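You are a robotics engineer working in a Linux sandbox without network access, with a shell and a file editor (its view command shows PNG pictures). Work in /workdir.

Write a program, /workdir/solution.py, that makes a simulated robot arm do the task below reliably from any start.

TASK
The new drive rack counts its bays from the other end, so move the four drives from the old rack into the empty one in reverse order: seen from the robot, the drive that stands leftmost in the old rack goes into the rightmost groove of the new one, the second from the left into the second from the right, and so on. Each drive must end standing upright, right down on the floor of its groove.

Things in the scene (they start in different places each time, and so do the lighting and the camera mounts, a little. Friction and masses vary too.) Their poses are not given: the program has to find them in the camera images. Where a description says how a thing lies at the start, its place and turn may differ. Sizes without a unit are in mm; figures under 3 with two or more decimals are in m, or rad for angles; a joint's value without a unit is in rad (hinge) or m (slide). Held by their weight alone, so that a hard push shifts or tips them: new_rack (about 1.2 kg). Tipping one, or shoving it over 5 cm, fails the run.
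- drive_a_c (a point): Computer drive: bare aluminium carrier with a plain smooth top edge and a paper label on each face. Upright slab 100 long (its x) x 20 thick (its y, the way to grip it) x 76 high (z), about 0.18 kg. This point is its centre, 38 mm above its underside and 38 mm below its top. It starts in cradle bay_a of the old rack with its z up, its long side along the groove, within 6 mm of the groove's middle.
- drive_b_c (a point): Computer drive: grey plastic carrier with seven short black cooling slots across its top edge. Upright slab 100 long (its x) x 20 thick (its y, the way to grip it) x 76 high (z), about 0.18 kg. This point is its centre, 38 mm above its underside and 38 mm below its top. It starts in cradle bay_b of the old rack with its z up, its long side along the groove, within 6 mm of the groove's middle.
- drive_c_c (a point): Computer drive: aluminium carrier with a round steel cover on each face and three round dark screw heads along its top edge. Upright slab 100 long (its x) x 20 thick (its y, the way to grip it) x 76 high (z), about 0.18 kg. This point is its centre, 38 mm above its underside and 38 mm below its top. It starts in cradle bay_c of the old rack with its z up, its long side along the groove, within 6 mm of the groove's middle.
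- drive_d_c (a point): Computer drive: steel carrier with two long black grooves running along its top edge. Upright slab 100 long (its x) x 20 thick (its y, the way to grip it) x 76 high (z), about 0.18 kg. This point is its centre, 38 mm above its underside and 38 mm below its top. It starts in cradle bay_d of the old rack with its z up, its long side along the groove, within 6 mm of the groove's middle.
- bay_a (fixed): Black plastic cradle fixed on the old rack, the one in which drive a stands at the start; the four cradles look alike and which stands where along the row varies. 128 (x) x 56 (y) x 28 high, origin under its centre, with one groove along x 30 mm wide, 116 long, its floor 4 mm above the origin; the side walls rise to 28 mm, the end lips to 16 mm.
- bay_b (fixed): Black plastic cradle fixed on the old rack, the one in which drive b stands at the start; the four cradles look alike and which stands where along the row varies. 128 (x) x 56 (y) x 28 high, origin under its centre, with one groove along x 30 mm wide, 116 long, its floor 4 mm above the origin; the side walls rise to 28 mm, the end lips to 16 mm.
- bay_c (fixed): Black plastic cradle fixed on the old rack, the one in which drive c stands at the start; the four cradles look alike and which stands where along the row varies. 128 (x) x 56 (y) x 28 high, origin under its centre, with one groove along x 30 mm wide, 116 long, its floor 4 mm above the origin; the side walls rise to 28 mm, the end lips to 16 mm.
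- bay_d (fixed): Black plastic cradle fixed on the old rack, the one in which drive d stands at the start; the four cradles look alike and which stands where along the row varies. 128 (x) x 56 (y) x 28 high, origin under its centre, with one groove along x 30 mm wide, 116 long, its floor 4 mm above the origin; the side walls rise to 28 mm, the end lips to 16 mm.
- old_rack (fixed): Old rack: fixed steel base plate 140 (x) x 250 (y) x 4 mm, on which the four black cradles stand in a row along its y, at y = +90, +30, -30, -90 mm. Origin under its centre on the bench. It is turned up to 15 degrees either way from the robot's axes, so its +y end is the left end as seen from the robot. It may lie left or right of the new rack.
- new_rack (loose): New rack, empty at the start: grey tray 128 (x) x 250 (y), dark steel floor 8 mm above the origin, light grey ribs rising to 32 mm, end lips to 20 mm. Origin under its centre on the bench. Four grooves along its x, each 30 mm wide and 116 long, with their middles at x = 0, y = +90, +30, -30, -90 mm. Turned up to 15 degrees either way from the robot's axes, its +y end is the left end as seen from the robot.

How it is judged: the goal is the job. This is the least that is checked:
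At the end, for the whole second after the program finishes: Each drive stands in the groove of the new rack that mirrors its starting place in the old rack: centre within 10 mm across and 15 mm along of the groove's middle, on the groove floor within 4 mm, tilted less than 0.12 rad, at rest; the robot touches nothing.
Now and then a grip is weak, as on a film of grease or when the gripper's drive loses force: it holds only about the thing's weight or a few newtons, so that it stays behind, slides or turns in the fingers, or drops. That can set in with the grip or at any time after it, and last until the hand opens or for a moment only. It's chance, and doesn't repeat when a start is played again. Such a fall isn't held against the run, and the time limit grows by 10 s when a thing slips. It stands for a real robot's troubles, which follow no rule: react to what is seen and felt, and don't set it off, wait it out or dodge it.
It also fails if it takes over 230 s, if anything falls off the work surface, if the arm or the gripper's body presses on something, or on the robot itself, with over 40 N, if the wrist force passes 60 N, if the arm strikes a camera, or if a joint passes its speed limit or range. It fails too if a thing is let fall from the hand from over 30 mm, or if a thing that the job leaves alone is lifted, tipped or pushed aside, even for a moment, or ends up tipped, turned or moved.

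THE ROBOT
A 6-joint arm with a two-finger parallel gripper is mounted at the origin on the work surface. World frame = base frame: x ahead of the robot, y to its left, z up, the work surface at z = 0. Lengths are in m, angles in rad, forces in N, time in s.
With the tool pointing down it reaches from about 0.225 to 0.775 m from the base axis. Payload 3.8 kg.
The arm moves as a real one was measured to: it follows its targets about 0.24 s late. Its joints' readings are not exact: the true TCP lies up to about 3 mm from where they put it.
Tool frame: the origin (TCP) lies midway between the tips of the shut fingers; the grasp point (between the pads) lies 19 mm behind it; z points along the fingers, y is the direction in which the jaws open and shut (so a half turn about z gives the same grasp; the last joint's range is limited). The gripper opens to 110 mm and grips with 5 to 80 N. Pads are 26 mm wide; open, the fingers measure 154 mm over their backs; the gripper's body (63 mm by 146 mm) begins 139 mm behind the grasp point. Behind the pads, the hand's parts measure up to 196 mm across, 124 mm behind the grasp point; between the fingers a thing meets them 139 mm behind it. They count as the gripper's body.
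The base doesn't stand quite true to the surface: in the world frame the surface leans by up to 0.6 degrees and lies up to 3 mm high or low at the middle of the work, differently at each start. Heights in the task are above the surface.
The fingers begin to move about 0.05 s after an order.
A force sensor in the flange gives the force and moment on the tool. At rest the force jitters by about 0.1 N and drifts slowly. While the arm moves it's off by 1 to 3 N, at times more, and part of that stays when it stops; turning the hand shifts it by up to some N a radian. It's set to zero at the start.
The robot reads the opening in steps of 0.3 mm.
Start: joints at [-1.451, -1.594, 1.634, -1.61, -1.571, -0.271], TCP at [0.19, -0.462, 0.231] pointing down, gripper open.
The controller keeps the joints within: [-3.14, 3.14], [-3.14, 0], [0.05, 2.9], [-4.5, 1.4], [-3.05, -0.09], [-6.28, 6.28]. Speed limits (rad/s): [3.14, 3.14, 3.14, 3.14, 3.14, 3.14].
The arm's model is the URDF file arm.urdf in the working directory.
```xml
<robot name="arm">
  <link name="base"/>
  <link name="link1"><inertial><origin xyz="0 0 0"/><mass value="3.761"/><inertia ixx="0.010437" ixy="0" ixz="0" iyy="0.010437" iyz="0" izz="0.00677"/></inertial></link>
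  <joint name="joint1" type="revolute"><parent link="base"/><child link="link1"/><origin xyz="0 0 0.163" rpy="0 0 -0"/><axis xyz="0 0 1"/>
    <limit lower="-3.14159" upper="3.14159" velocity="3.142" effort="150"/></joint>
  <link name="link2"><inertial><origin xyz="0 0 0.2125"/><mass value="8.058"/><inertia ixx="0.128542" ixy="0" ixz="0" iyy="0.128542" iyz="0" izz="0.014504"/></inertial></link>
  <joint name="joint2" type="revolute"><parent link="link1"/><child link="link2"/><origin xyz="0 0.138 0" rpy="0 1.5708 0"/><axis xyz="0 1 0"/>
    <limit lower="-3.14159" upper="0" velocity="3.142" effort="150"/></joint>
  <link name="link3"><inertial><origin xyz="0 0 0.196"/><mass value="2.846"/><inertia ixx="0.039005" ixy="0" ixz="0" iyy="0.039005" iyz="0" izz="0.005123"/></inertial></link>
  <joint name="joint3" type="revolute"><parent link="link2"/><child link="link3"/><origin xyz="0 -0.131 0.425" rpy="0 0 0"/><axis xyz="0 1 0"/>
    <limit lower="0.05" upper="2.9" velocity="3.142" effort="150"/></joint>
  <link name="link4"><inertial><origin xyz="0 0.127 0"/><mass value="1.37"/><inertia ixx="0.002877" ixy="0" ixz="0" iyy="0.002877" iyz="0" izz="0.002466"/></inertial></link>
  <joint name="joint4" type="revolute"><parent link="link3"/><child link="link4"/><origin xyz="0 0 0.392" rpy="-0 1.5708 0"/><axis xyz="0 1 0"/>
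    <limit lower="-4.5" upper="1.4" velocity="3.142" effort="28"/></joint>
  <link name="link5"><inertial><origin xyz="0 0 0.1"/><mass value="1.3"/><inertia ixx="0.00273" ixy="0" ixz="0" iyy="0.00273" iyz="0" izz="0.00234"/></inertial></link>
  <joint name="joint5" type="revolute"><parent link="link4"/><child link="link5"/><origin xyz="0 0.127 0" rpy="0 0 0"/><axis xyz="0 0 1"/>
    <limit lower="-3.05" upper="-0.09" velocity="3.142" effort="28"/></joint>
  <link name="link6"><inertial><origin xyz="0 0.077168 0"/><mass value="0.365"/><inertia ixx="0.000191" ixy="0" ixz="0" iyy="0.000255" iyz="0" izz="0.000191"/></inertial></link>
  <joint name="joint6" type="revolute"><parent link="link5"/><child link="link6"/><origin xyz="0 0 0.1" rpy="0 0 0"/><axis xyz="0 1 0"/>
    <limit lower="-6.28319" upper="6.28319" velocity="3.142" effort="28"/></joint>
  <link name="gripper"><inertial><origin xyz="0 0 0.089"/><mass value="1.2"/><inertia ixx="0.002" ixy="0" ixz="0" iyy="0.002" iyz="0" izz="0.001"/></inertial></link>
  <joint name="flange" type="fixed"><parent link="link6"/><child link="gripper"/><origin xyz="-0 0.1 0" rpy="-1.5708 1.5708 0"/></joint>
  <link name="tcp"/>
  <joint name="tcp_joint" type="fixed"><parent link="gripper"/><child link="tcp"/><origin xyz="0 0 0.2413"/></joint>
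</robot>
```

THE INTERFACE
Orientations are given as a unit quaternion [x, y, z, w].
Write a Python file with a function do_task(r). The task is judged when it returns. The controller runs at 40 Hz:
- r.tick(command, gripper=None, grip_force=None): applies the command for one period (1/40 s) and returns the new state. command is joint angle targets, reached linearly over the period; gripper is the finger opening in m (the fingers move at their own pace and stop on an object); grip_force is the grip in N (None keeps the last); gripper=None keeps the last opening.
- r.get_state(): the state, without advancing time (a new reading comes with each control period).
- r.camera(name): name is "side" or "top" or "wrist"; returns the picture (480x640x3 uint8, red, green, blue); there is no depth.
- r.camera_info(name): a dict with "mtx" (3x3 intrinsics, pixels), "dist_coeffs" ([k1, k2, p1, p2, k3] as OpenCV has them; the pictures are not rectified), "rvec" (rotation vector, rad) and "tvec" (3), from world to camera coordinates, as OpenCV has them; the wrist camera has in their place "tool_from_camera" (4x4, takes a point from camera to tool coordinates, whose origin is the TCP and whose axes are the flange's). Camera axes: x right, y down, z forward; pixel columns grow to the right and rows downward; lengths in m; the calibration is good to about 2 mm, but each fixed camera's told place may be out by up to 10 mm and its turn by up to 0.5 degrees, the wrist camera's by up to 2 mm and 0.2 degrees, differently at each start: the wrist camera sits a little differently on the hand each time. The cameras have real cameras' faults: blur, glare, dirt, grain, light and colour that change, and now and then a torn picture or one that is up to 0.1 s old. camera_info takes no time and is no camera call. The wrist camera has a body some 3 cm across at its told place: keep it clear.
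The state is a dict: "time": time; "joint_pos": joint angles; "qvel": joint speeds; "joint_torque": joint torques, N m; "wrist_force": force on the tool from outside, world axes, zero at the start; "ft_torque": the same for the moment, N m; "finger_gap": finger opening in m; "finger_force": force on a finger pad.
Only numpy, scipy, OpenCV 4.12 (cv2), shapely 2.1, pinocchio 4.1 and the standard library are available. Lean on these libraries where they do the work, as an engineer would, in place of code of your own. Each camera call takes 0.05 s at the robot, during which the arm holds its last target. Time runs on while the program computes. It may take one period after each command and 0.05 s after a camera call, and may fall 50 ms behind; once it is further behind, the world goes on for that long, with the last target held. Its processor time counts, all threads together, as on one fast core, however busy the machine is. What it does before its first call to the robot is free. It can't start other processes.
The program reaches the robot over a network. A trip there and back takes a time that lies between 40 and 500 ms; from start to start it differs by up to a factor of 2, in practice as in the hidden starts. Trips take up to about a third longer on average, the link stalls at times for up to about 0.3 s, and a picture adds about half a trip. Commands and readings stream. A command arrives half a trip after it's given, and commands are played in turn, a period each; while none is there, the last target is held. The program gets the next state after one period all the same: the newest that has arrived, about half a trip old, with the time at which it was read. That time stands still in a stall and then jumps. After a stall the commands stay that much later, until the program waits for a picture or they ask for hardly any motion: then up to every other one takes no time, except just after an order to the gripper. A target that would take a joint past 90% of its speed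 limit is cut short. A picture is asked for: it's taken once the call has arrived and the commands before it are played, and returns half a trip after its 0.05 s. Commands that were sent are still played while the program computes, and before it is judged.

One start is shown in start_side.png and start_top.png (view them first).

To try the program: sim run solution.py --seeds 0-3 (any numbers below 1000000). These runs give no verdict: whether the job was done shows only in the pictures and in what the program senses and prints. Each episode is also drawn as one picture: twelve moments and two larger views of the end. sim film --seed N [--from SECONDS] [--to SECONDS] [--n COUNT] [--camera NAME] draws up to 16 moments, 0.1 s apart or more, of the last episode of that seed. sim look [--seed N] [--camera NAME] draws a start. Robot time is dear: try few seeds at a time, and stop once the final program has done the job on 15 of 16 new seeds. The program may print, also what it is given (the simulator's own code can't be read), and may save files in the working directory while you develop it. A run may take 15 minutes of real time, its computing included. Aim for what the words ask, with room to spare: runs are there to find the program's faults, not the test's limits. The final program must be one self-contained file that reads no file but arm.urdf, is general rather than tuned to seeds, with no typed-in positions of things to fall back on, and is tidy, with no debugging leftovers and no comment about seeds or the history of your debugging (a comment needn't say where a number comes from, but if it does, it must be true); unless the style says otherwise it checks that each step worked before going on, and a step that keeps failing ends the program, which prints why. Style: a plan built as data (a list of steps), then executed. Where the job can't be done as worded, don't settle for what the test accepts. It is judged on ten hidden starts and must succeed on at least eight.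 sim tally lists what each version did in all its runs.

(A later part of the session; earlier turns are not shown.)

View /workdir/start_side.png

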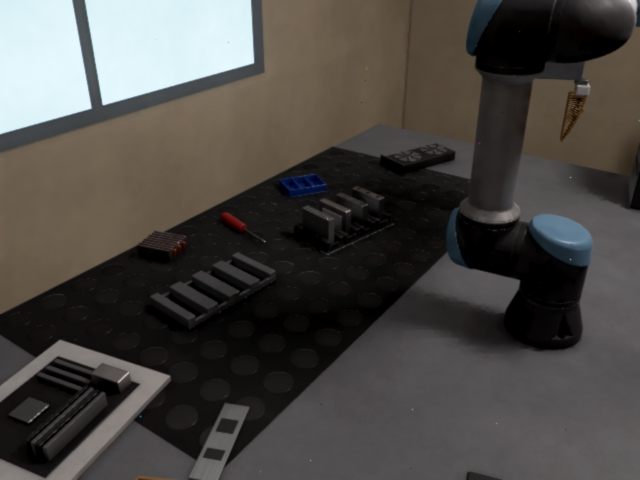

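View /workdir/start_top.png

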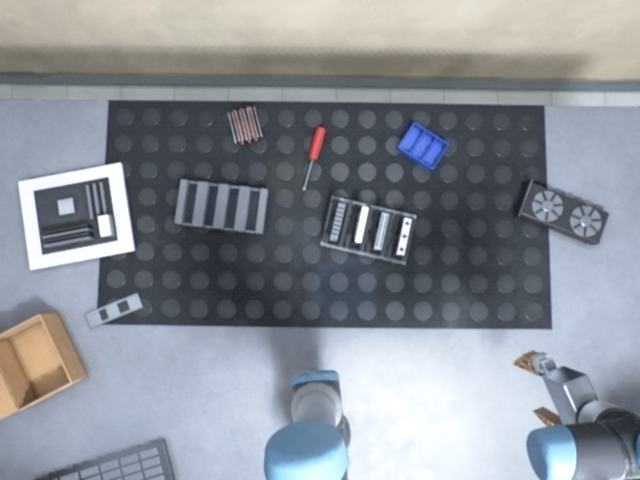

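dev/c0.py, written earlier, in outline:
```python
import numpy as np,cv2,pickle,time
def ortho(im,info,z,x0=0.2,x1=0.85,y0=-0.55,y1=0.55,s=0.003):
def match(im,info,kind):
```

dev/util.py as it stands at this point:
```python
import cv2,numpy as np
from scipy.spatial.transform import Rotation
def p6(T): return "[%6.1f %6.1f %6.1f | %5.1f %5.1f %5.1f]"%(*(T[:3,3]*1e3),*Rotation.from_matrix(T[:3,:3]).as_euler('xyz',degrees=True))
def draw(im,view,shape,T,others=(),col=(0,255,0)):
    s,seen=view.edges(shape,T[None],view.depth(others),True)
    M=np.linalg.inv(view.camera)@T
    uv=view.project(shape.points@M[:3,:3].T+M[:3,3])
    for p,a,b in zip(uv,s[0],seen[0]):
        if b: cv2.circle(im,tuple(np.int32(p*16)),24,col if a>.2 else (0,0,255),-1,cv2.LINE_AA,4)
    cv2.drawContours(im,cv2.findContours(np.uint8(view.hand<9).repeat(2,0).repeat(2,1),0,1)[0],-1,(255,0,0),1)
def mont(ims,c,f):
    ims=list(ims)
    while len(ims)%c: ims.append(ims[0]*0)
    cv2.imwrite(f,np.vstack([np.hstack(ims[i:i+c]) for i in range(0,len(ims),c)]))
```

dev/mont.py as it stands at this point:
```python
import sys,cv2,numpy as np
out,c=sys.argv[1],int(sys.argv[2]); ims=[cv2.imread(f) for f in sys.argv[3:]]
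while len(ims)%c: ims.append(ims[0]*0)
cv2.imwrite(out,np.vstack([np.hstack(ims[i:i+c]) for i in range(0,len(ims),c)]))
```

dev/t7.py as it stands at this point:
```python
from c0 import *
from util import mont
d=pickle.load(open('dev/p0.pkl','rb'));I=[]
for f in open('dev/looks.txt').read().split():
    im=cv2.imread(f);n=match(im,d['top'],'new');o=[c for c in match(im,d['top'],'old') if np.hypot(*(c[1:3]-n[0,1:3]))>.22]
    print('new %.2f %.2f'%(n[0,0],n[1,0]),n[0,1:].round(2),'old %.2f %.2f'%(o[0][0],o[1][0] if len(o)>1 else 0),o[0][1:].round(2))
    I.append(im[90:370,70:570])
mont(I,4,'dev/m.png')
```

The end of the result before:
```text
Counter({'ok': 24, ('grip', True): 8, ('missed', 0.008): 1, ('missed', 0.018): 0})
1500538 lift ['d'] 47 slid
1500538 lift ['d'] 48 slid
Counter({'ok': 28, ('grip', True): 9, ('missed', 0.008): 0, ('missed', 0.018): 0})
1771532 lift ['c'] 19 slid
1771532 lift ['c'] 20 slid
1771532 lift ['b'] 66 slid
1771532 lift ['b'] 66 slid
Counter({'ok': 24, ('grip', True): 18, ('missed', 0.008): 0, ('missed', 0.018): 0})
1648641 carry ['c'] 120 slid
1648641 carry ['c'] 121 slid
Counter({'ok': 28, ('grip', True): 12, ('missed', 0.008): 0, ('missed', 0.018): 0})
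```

```bash
cd /workdir; (cat dev/run.py; echo '
_lr=Job.low_route
Job.low_route=lambda s,a,g: None if g==0 else _lr(s,a,g)') > dev/i3.py; sim run dev/i3.py --seeds 28
```

```text
seed 28: ran (132.68 s, 9.51 s of it while the program computed)
  peaks (forces smoothed over 0.04 s; joint_speed as a share of its limit): {'wrist_N': 11.53, 'joint_speed': 0.41}
  printed:
    drive c: bay 1 -> groove 4, +1.7 mm along, -1.3 across, -0.2 up, tilt 0.00 rad
    drive d: bay 2 -> groove 3, +1.3 mm along, -0.8 across, +0.2 up, tilt 0.00 rad
    drive b: bay 3 -> groove 2, +0.9 mm along, +0.2 across, -0.6 up, tilt 0.00 rad
    drive a: bay 4 -> groove 1, -0.8 mm along, +0.2 across, -0.8 up, tilt 0.00 rad
    Done: all four drives stand in the new rack, in reverse order.
    LOG dev/logs/1826138.pkl
seed 28 drawn, picture: /workdir/pics/film_27_28.png
1 run
```

```bash
cd /workdir; md5sum solution.py; sim run solution.py --seeds 100-103 | tee dev/f1.txt; sim run solution.py --seeds 104-107 | tee dev/f2.txt
```

```text
89997d1549c33eb014ae2ca6468c7f9d  solution.py
seed 100: ran (140.24 s, 10.73 s of it while the program computed)
  peaks (forces smoothed over 0.04 s; joint_speed as a share of its limit): {'wrist_N': 11.61, 'joint_speed': 0.34}
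  printed:
    73 s, confirm (drive a): drive a is not seen to be seated
    drive c: bay 1 -> groove 4, +0.6 mm along, -0.6 across, -0.4 up, tilt 0.00 rad
    drive a: bay 2 -> groove 3, +0.1 mm along, -0.1 across, -1.3 up, tilt 0.00 rad
    drive b: bay 3 -> groove 2, +0.5 mm along, +0.2 across, -0.5 up, tilt 0.00 rad
    drive d: bay 4 -> groove 1, +0.8 mm along, -0.4 across, -0.2 up, tilt 0.00 rad
    Done: all four drives stand in the new rack, in reverse order.
seed 101: ran (159.23 s, 10.87 s of it while the program computed)
  peaks (forces smoothed over 0.04 s; joint_speed as a share of its limit): {'wrist_N': 12.33, 'joint_speed': 0.29}
  printed:
    147 s, confirm (drive a): drive a is not seen to be seated
    drive d: bay 1 -> groove 4, +1.4 mm along, -0.1 across, -0.7 up, tilt 0.00 rad
    drive b: bay 2 -> groove 3, +1.1 mm along, -0.0 across, -0.1 up, tilt 0.00 rad
    drive c: bay 3 -> groove 2, +1.3 mm along, +0.3 across, -1.6 up, tilt 0.00 rad
    drive a: bay 4 -> groove 1, +0.7 mm along, +1.4 across, -2.2 up, tilt 0.00 rad
    Done: all four drives stand in the new rack, in reverse order.
seed 102: ran (143.87 s, 9.86 s of it while the program computed)
  peaks (forces smoothed over 0.04 s; joint_speed as a share of its limit): {'wrist_N': 12.5, 'joint_speed': 0.28}
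  printed:
    drive a: bay 1 -> groove 4, +0.8 mm along, -1.1 across, -2.5 up, tilt 0.00 rad
    drive b: bay 2 -> groove 3, +0.8 mm along, -0.2 across, -0.3 up, tilt 0.00 rad
    drive d: bay 3 -> groove 2, +1.0 mm along, +0.1 across, -0.4 up, tilt 0.00 rad
    drive c: bay 4 -> groove 1, +1.0 mm along, +0.3 across, -0.6 up, tilt 0.00 rad
    Done: all four drives stand in the new rack, in reverse order.
seed 103: ran (137.52 s, 10.12 s of it while the program computed)
  peaks (forces smoothed over 0.04 s; joint_speed as a share of its limit): {'wrist_N': 11.77, 'joint_speed': 0.32}
  printed:
    drive a: bay 1 -> groove 4, -1.5 mm along, +0.4 across, -0.9 up, tilt 0.00 rad
    drive d: bay 2 -> groove 3, +1.4 mm along, -0.4 across, +0.4 up, tilt 0.00 rad
    drive b: bay 3 -> groove 2, +1.1 mm along, -0.2 across, -0.1 up, tilt 0.00 rad
    drive c: bay 4 -> groove 1, +1.0 mm along, +0.1 across, +0.3 up, tilt 0.00 rad
    Done: all four drives stand in the new rack, in reverse order.
seed 100 drawn, picture: /workdir/pics/film_31_100.png
seed 101 drawn, picture: /workdir/pics/film_31_101.png
seed 102 drawn, picture: /workdir/pics/film_31_102.png
seed 103 drawn, picture: /workdir/pics/film_31_103.png
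4 run
seed 104: ran (141.17 s, 9.73 s of it while the program computed)
  peaks (forces smoothed over 0.04 s; joint_speed as a share of its limit): {'wrist_N': 13.68, 'joint_speed': 0.23}
  printed:
    drive b: bay 1 -> groove 4, +0.2 mm along, -0.5 across, -0.9 up, tilt 0.00 rad
    drive a: bay 2 -> groove 3, -0.0 mm along, +0.9 across, +0.3 up, tilt 0.00 rad
    drive c: bay 3 -> groove 2, +0.5 mm along, +0.5 across, -1.0 up, tilt 0.00 rad
    drive d: bay 4 -> groove 1, +0.5 mm along, +0.5 across, -0.6 up, tilt 0.00 rad
    Done: all four drives stand in the new rack, in reverse order.
seed 105: ran (144.47 s, 10.98 s of it while the program computed)
  peaks (forces smoothed over 0.04 s; joint_speed as a share of its limit): {'wrist_N': 14.57, 'joint_speed': 0.24}
  printed:
    103 s, lift (drive b): the drive has slid in the fingers
    drive d: bay 1 -> groove 4, -0.5 mm along, -0.4 across, -0.9 up, tilt 0.00 rad
    drive a: bay 2 -> groove 3, -2.5 mm along, +0.7 across, +0.3 up, tilt 0.00 rad
    drive c: bay 3 -> groove 2, +0.7 mm along, +0.3 across, -0.6 up, tilt 0.00 rad
    drive b: bay 4 -> groove 1, -0.2 mm along, +0.5 across, -0.3 up, tilt 0.00 rad
    Done: all four drives stand in the new rack, in reverse order.
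seed 106: ran (144.59 s, 10.93 s of it while the program computed)
  peaks (forces smoothed over 0.04 s; joint_speed as a share of its limit): {'wrist_N': 12.76, 'joint_speed': 0.3}
  printed:
    71 s, confirm (drive a): drive a is not seen to be seated
    drive b: bay 1 -> groove 4, +1.3 mm along, -0.9 across, -1.5 up, tilt 0.00 rad
    drive a: bay 2 -> groove 3, +1.7 mm along, +0.0 across, -2.9 up, tilt 0.00 rad
    drive d: bay 3 -> groove 2, +1.1 mm along, +0.2 across, -1.0 up, tilt 0.00 rad
    drive c: bay 4 -> groove 1, +1.4 mm along, +0.5 across, -0.8 up, tilt 0.00 rad
    Done: all four drives stand in the new rack, in reverse order.
seed 107: ran (160.46 s, 10.92 s of it while the program computed)
  peaks (forces smoothed over 0.04 s; joint_speed as a share of its limit): {'wrist_N': 14.68, 'joint_speed': 0.27}
  printed:
    54 s, lift (drive d): the drive has slid in the fingers
    drive c: bay 1 -> groove 4, +0.4 mm along, -0.6 across, -0.5 up, tilt 0.00 rad
    drive d: bay 2 -> groove 3, +1.0 mm along, -0.6 across, -0.4 up, tilt 0.00 rad
    drive b: bay 3 -> groove 2, +0.6 mm along, +0.3 across, -0.2 up, tilt 0.00 rad
    drive a: bay 4 -> groove 1, +1.0 mm along, +0.2 across, -1.2 up, tilt 0.00 rad
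    Done: all four drives stand in the new rack, in reverse order.
seed 104 drawn, picture: /workdir/pics/film_35_104.png
seed 105 drawn, picture: /workdir/pics/film_35_105.png
seed 106 drawn, picture: /workdir/pics/film_35_106.png
seed 107 drawn, picture: /workdir/pics/film_35_107.png
4 run
```

```bash
cd /workdir; sim run solution.py --seeds 108-111 | tee dev/f3.txt; sim run solution.py --seeds 112-115 | tee dev/f4.txt
```

```text
seed 108: ran (186.62 s, 12.44 s of it while the program computed)
  peaks (forces smoothed over 0.04 s; joint_speed as a share of its limit): {'wrist_N': 11.78, 'joint_speed': 0.33}
  printed:
    128 s, carry (drive b): the drive has slid in the fingers
    145 s, lift (drive b): the drive has slid in the fingers
    drive a: bay 1 -> groove 4, -1.5 mm along, -0.4 across, -1.6 up, tilt 0.00 rad
    drive d: bay 2 -> groove 3, +0.7 mm along, -0.9 across, -0.2 up, tilt 0.00 rad
    drive c: bay 3 -> groove 2, +0.5 mm along, -0.0 across, -0.6 up, tilt 0.00 rad
    drive b: bay 4 -> groove 1, +0.5 mm along, -0.1 across, -0.5 up, tilt 0.00 rad
    Done: all four drives stand in the new rack, in reverse order.
seed 109: ran (139.42 s, 10.0 s of it while the program computed)
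  peaks (forces smoothed over 0.04 s; joint_speed as a share of its limit): {'wrist_N': 12.98, 'joint_speed': 0.3}
  printed:
    drive c: bay 1 -> groove 4, +1.4 mm along, -0.5 across, -1.5 up, tilt 0.00 rad
    drive b: bay 2 -> groove 3, +1.5 mm along, -0.9 across, -0.9 up, tilt 0.00 rad
    drive a: bay 3 -> groove 2, +0.7 mm along, +0.1 across, -0.9 up, tilt 0.00 rad
    drive d: bay 4 -> groove 1, +1.2 mm along, +0.1 across, -0.7 up, tilt 0.00 rad
    Done: all four drives stand in the new rack, in reverse order.
seed 110: ran (149.42 s, 10.66 s of it while the program computed)
  peaks (forces smoothed over 0.04 s; joint_speed as a share of its limit): {'wrist_N': 11.38, 'joint_speed': 0.31}
  printed:
    43 s, confirm (drive a): drive a is not seen to be seated
    drive a: bay 1 -> groove 4, +0.9 mm along, -0.5 across, -2.2 up, tilt 0.00 rad
    drive b: bay 2 -> groove 3, +1.0 mm along, -0.3 across, -0.5 up, tilt 0.00 rad
    drive c: bay 3 -> groove 2, +1.6 mm along, +0.0 across, -0.8 up, tilt 0.00 rad
    drive d: bay 4 -> groove 1, +1.2 mm along, +0.2 across, -0.6 up, tilt 0.00 rad
    Done: all four drives stand in the new rack, in reverse order.
seed 111: ran (137.34 s, 9.82 s of it while the program computed)
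  peaks (forces smoothed over 0.04 s; joint_speed as a share of its limit): {'wrist_N': 13.66, 'joint_speed': 0.32}
  printed:
    drive c: bay 1 -> groove 4, +0.7 mm along, +0.4 across, +0.3 up, tilt 0.00 rad
    drive b: bay 2 -> groove 3, +1.4 mm along, +0.7 across, +0.6 up, tilt 0.00 rad
    drive d: bay 3 -> groove 2, +0.8 mm along, +0.7 across, -0.3 up, tilt 0.00 rad
    drive a: bay 4 -> groove 1, +0.3 mm along, +1.3 across, -1.2 up, tilt 0.00 rad
    Done: all four drives stand in the new rack, in reverse order.
seed 108 drawn, picture: /workdir/pics/film_39_108.png
seed 109 drawn, picture: /workdir/pics/film_39_109.png
seed 110 drawn, picture: /workdir/pics/film_39_110.png
seed 111 drawn, picture: /workdir/pics/film_39_111.png
4 run
seed 112: ran (182.88 s, 12.69 s of it while the program computed)
  peaks (forces smoothed over 0.04 s; joint_speed as a share of its limit): {'wrist_N': 12.6, 'joint_speed': 0.28}
  printed:
    56 s, carry (drive d): the drive slipped out of the fingers
    75 s, lift (drive d): the drive has slid in the fingers
    drive c: bay 1 -> groove 4, +0.6 mm along, -0.7 across, -0.8 up, tilt 0.00 rad
    drive d: bay 2 -> groove 3, +0.5 mm along, -0.1 across, -0.5 up, tilt 0.00 rad
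    drive a: bay 3 -> groove 2, -1.2 mm along, +0.6 across, -1.2 up, tilt 0.00 rad
    drive b: bay 4 -> groove 1, +0.5 mm along, +0.1 across, -0.2 up, tilt 0.00 rad
    Done: all four drives stand in the new rack, in reverse order.
seed 113: ran (145.57 s, 9.86 s of it while the program computed)
  peaks (forces smoothed over 0.04 s; joint_speed as a share of its limit): {'wrist_N': 12.13, 'joint_speed': 0.25}
  printed:
    drive b: bay 1 -> groove 4, +0.2 mm along, -1.2 across, -1.0 up, tilt 0.00 rad
    drive c: bay 2 -> groove 3, +1.4 mm along, -0.6 across, -0.9 up, tilt 0.00 rad
    drive d: bay 3 -> groove 2, +1.3 mm along, -0.4 across, -0.3 up, tilt 0.00 rad
    drive a: bay 4 -> groove 1, +1.3 mm along, -0.1 across, -0.4 up, tilt 0.00 rad
    Done: all four drives stand in the new rack, in reverse order.
seed 114: ran (142.03 s, 9.97 s of it while the program computed)
  peaks (forces smoothed over 0.04 s; joint_speed as a share of its limit): {'wrist_N': 11.6, 'joint_speed': 0.26}
  printed:
    drive c: bay 1 -> groove 4, +1.3 mm along, -0.5 across, -1.1 up, tilt 0.00 rad
    drive b: bay 2 -> groove 3, +1.7 mm along, -0.8 across, +0.4 up, tilt 0.00 rad
    drive d: bay 3 -> groove 2, +1.7 mm along, +0.1 across, +0.0 up, tilt 0.00 rad
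    drive a: bay 4 -> groove 1, +2.0 mm along, -0.3 across, -1.1 up, tilt 0.00 rad
    Done: all four drives stand in the new rack, in reverse order.
seed 115: ran (156.96 s, 11.05 s of it while the program computed)
  peaks (forces smoothed over 0.04 s; joint_speed as a share of its limit): {'wrist_N': 15.42, 'joint_speed': 0.3}
  printed:
    51 s, lift (drive b): the drive has slid in the fingers
    drive d: bay 1 -> groove 4, +0.2 mm along, +0.0 across, -0.4 up, tilt 0.00 rad
    drive b: bay 2 -> groove 3, +0.6 mm along, +0.1 across, -0.7 up, tilt 0.00 rad
    drive a: bay 3 -> groove 2, -1.0 mm along, +0.6 across, +1.3 up, tilt 0.00 rad
    drive c: bay 4 -> groove 1, +0.0 mm along, +0.6 across, -0.9 up, tilt 0.00 rad
    Done: all four drives stand in the new rack, in reverse order.
seed 112 drawn, picture: /workdir/pics/film_43_112.png
seed 113 drawn, picture: /workdir/pics/film_43_113.png
seed 114 drawn, picture: /workdir/pics/film_43_114.png
seed 115 drawn, picture: /workdir/pics/film_43_115.png
4 run
```

```bash
cd /workdir; for s in $(seq 100 115); do sim look --seed $s --camera top; done | sed 's/picture: //' > dev/looks.txt
python3 - <<'E'
import sys,glob;sys.path.insert(0,'dev')
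from c0 import *
from util import mont
d=pickle.load(open('dev/p0.pkl','rb'))['top'];I=[]
for s,f in zip(range(100,116),open('dev/looks.txt').read().split()):
    im=cv2.imread(f);o,_=coarse(im,d)
    u,v=cv2.projectPoints(np.array([[o[1],o[2],.08]]),d['rvec'],d['tvec'],d['mtx'],d['dist_coeffs'])[0].ravel().astype(int)
    a=cv2.resize(im[v-50:v+50,u-55:u+55],(253,230),interpolation=cv2.INTER_CUBIC);cv2.putText(a,str(s),(4,20),0,.7,(0,255,255),2)
    I.append(np.hstack([a,cv2.imread(glob.glob('pics/film_*_%d.png'%s)[0])[720:950,60:460]]))
mont(I,3,'dev/m.png')
E
sim film --seed 112 --from 52 --to 74 --n 12 --camera wrist; sim tally; md5sum solution.py; grep -n -i "seed\|debug\|open(" solution.py
```

View /workdir/dev/m.png

```text
picture: /workdir/pics/part_0_112.png
versions 1-2: 4 runs
version 3, dev/run.py: 2 runs, on seeds 1-2; peak wrist force 20 N, highest fall 13 mm, largest shift of a thing to be left alone 0 mm
version 4, dev/run.py: 4 runs, on seeds 1-4; peak wrist force 15 N, highest fall 0 mm, largest shift of a thing to be left alone 0 mm
version 5, dev/run.py: 4 runs, on seeds 3,5-7; peak wrist force 14 N, highest fall 0 mm, largest shift of a thing to be left alone 0 mm
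version 6, dev/run.py: 4 runs, on seeds 5-8; peak wrist force 14 N, highest fall 0 mm, largest shift of a thing to be left alone 0 mm
version 7, dev/i1.py: 1 runs, on seeds 9; peak wrist force 14 N, highest fall 7 mm, largest shift of a thing to be left alone 0 mm
version 8, dev/i2.py: 1 runs, on seeds 10; peak wrist force 14 N, highest fall 14 mm, largest shift of a thing to be left alone 0 mm
version 9, dev/i1.py: 1 runs, on seeds 11; peak wrist force 18 N, highest fall 2 mm, largest shift of a thing to be left alone 0 mm
version 10, dev/i2.py: 1 runs, on seeds 12; peak wrist force 12 N, highest fall 19 mm, largest shift of a thing to be left alone 0 mm
version 11, dev/i2.py: 1 runs, on seeds 12; peak wrist force 12 N, highest fall 19 mm, largest shift of a thing to be left alone 0 mm
version 12, dev/run.py: 3 runs, on seeds 25,28,41; peak wrist force 13 N, highest fall 0 mm, largest shift of a thing to be left alone 0 mm
version 13, dev/i3.py: 1 runs, on seeds 28; peak wrist force 12 N, highest fall 0 mm, largest shift of a thing to be left alone 0 mm
version 14, solution.py as it stands: 16 runs, on seeds 100-115; peak wrist force 15 N, highest fall 0 mm, largest shift of a thing to be left alone 0 mm
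89997d1549c33eb014ae2ca6468c7f9d  solution.py
```

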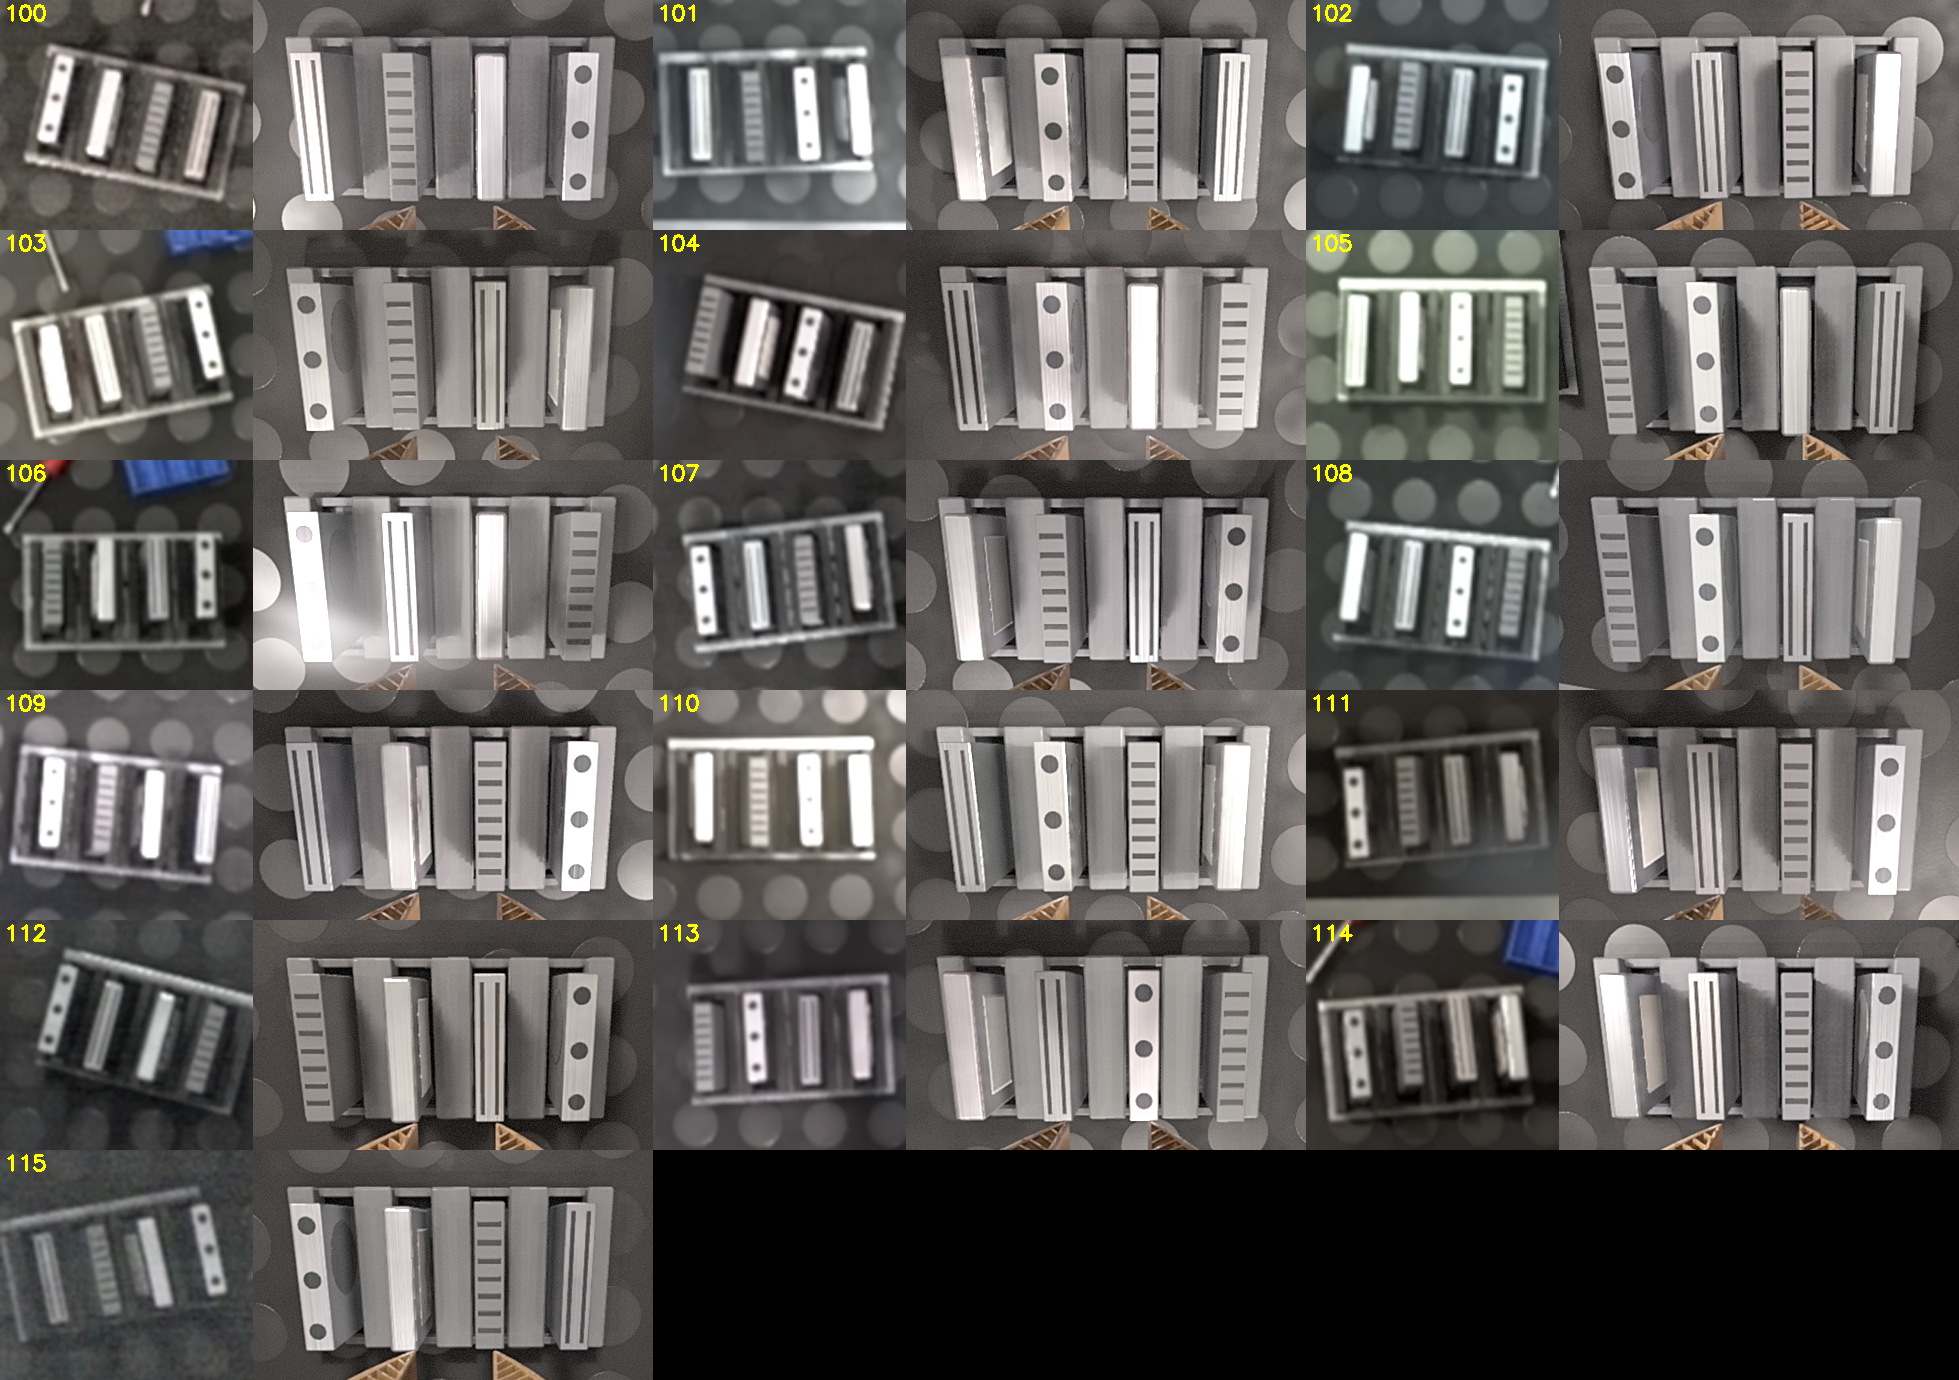

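View /workdir/pics/part_0_112.png

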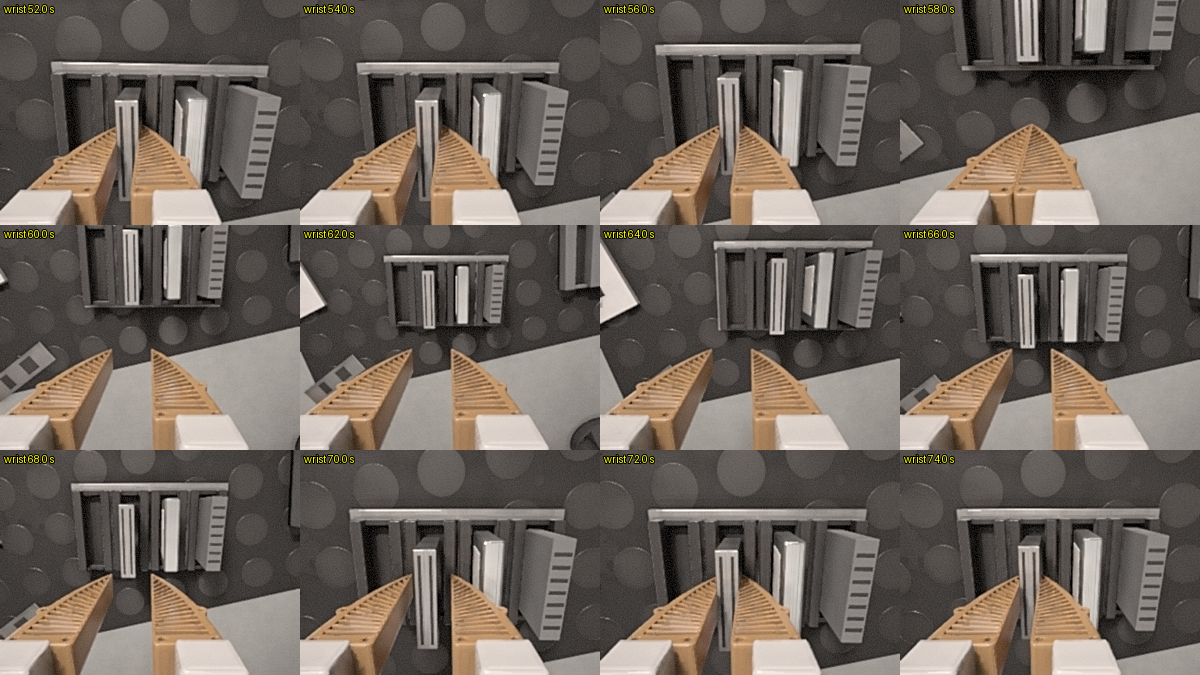

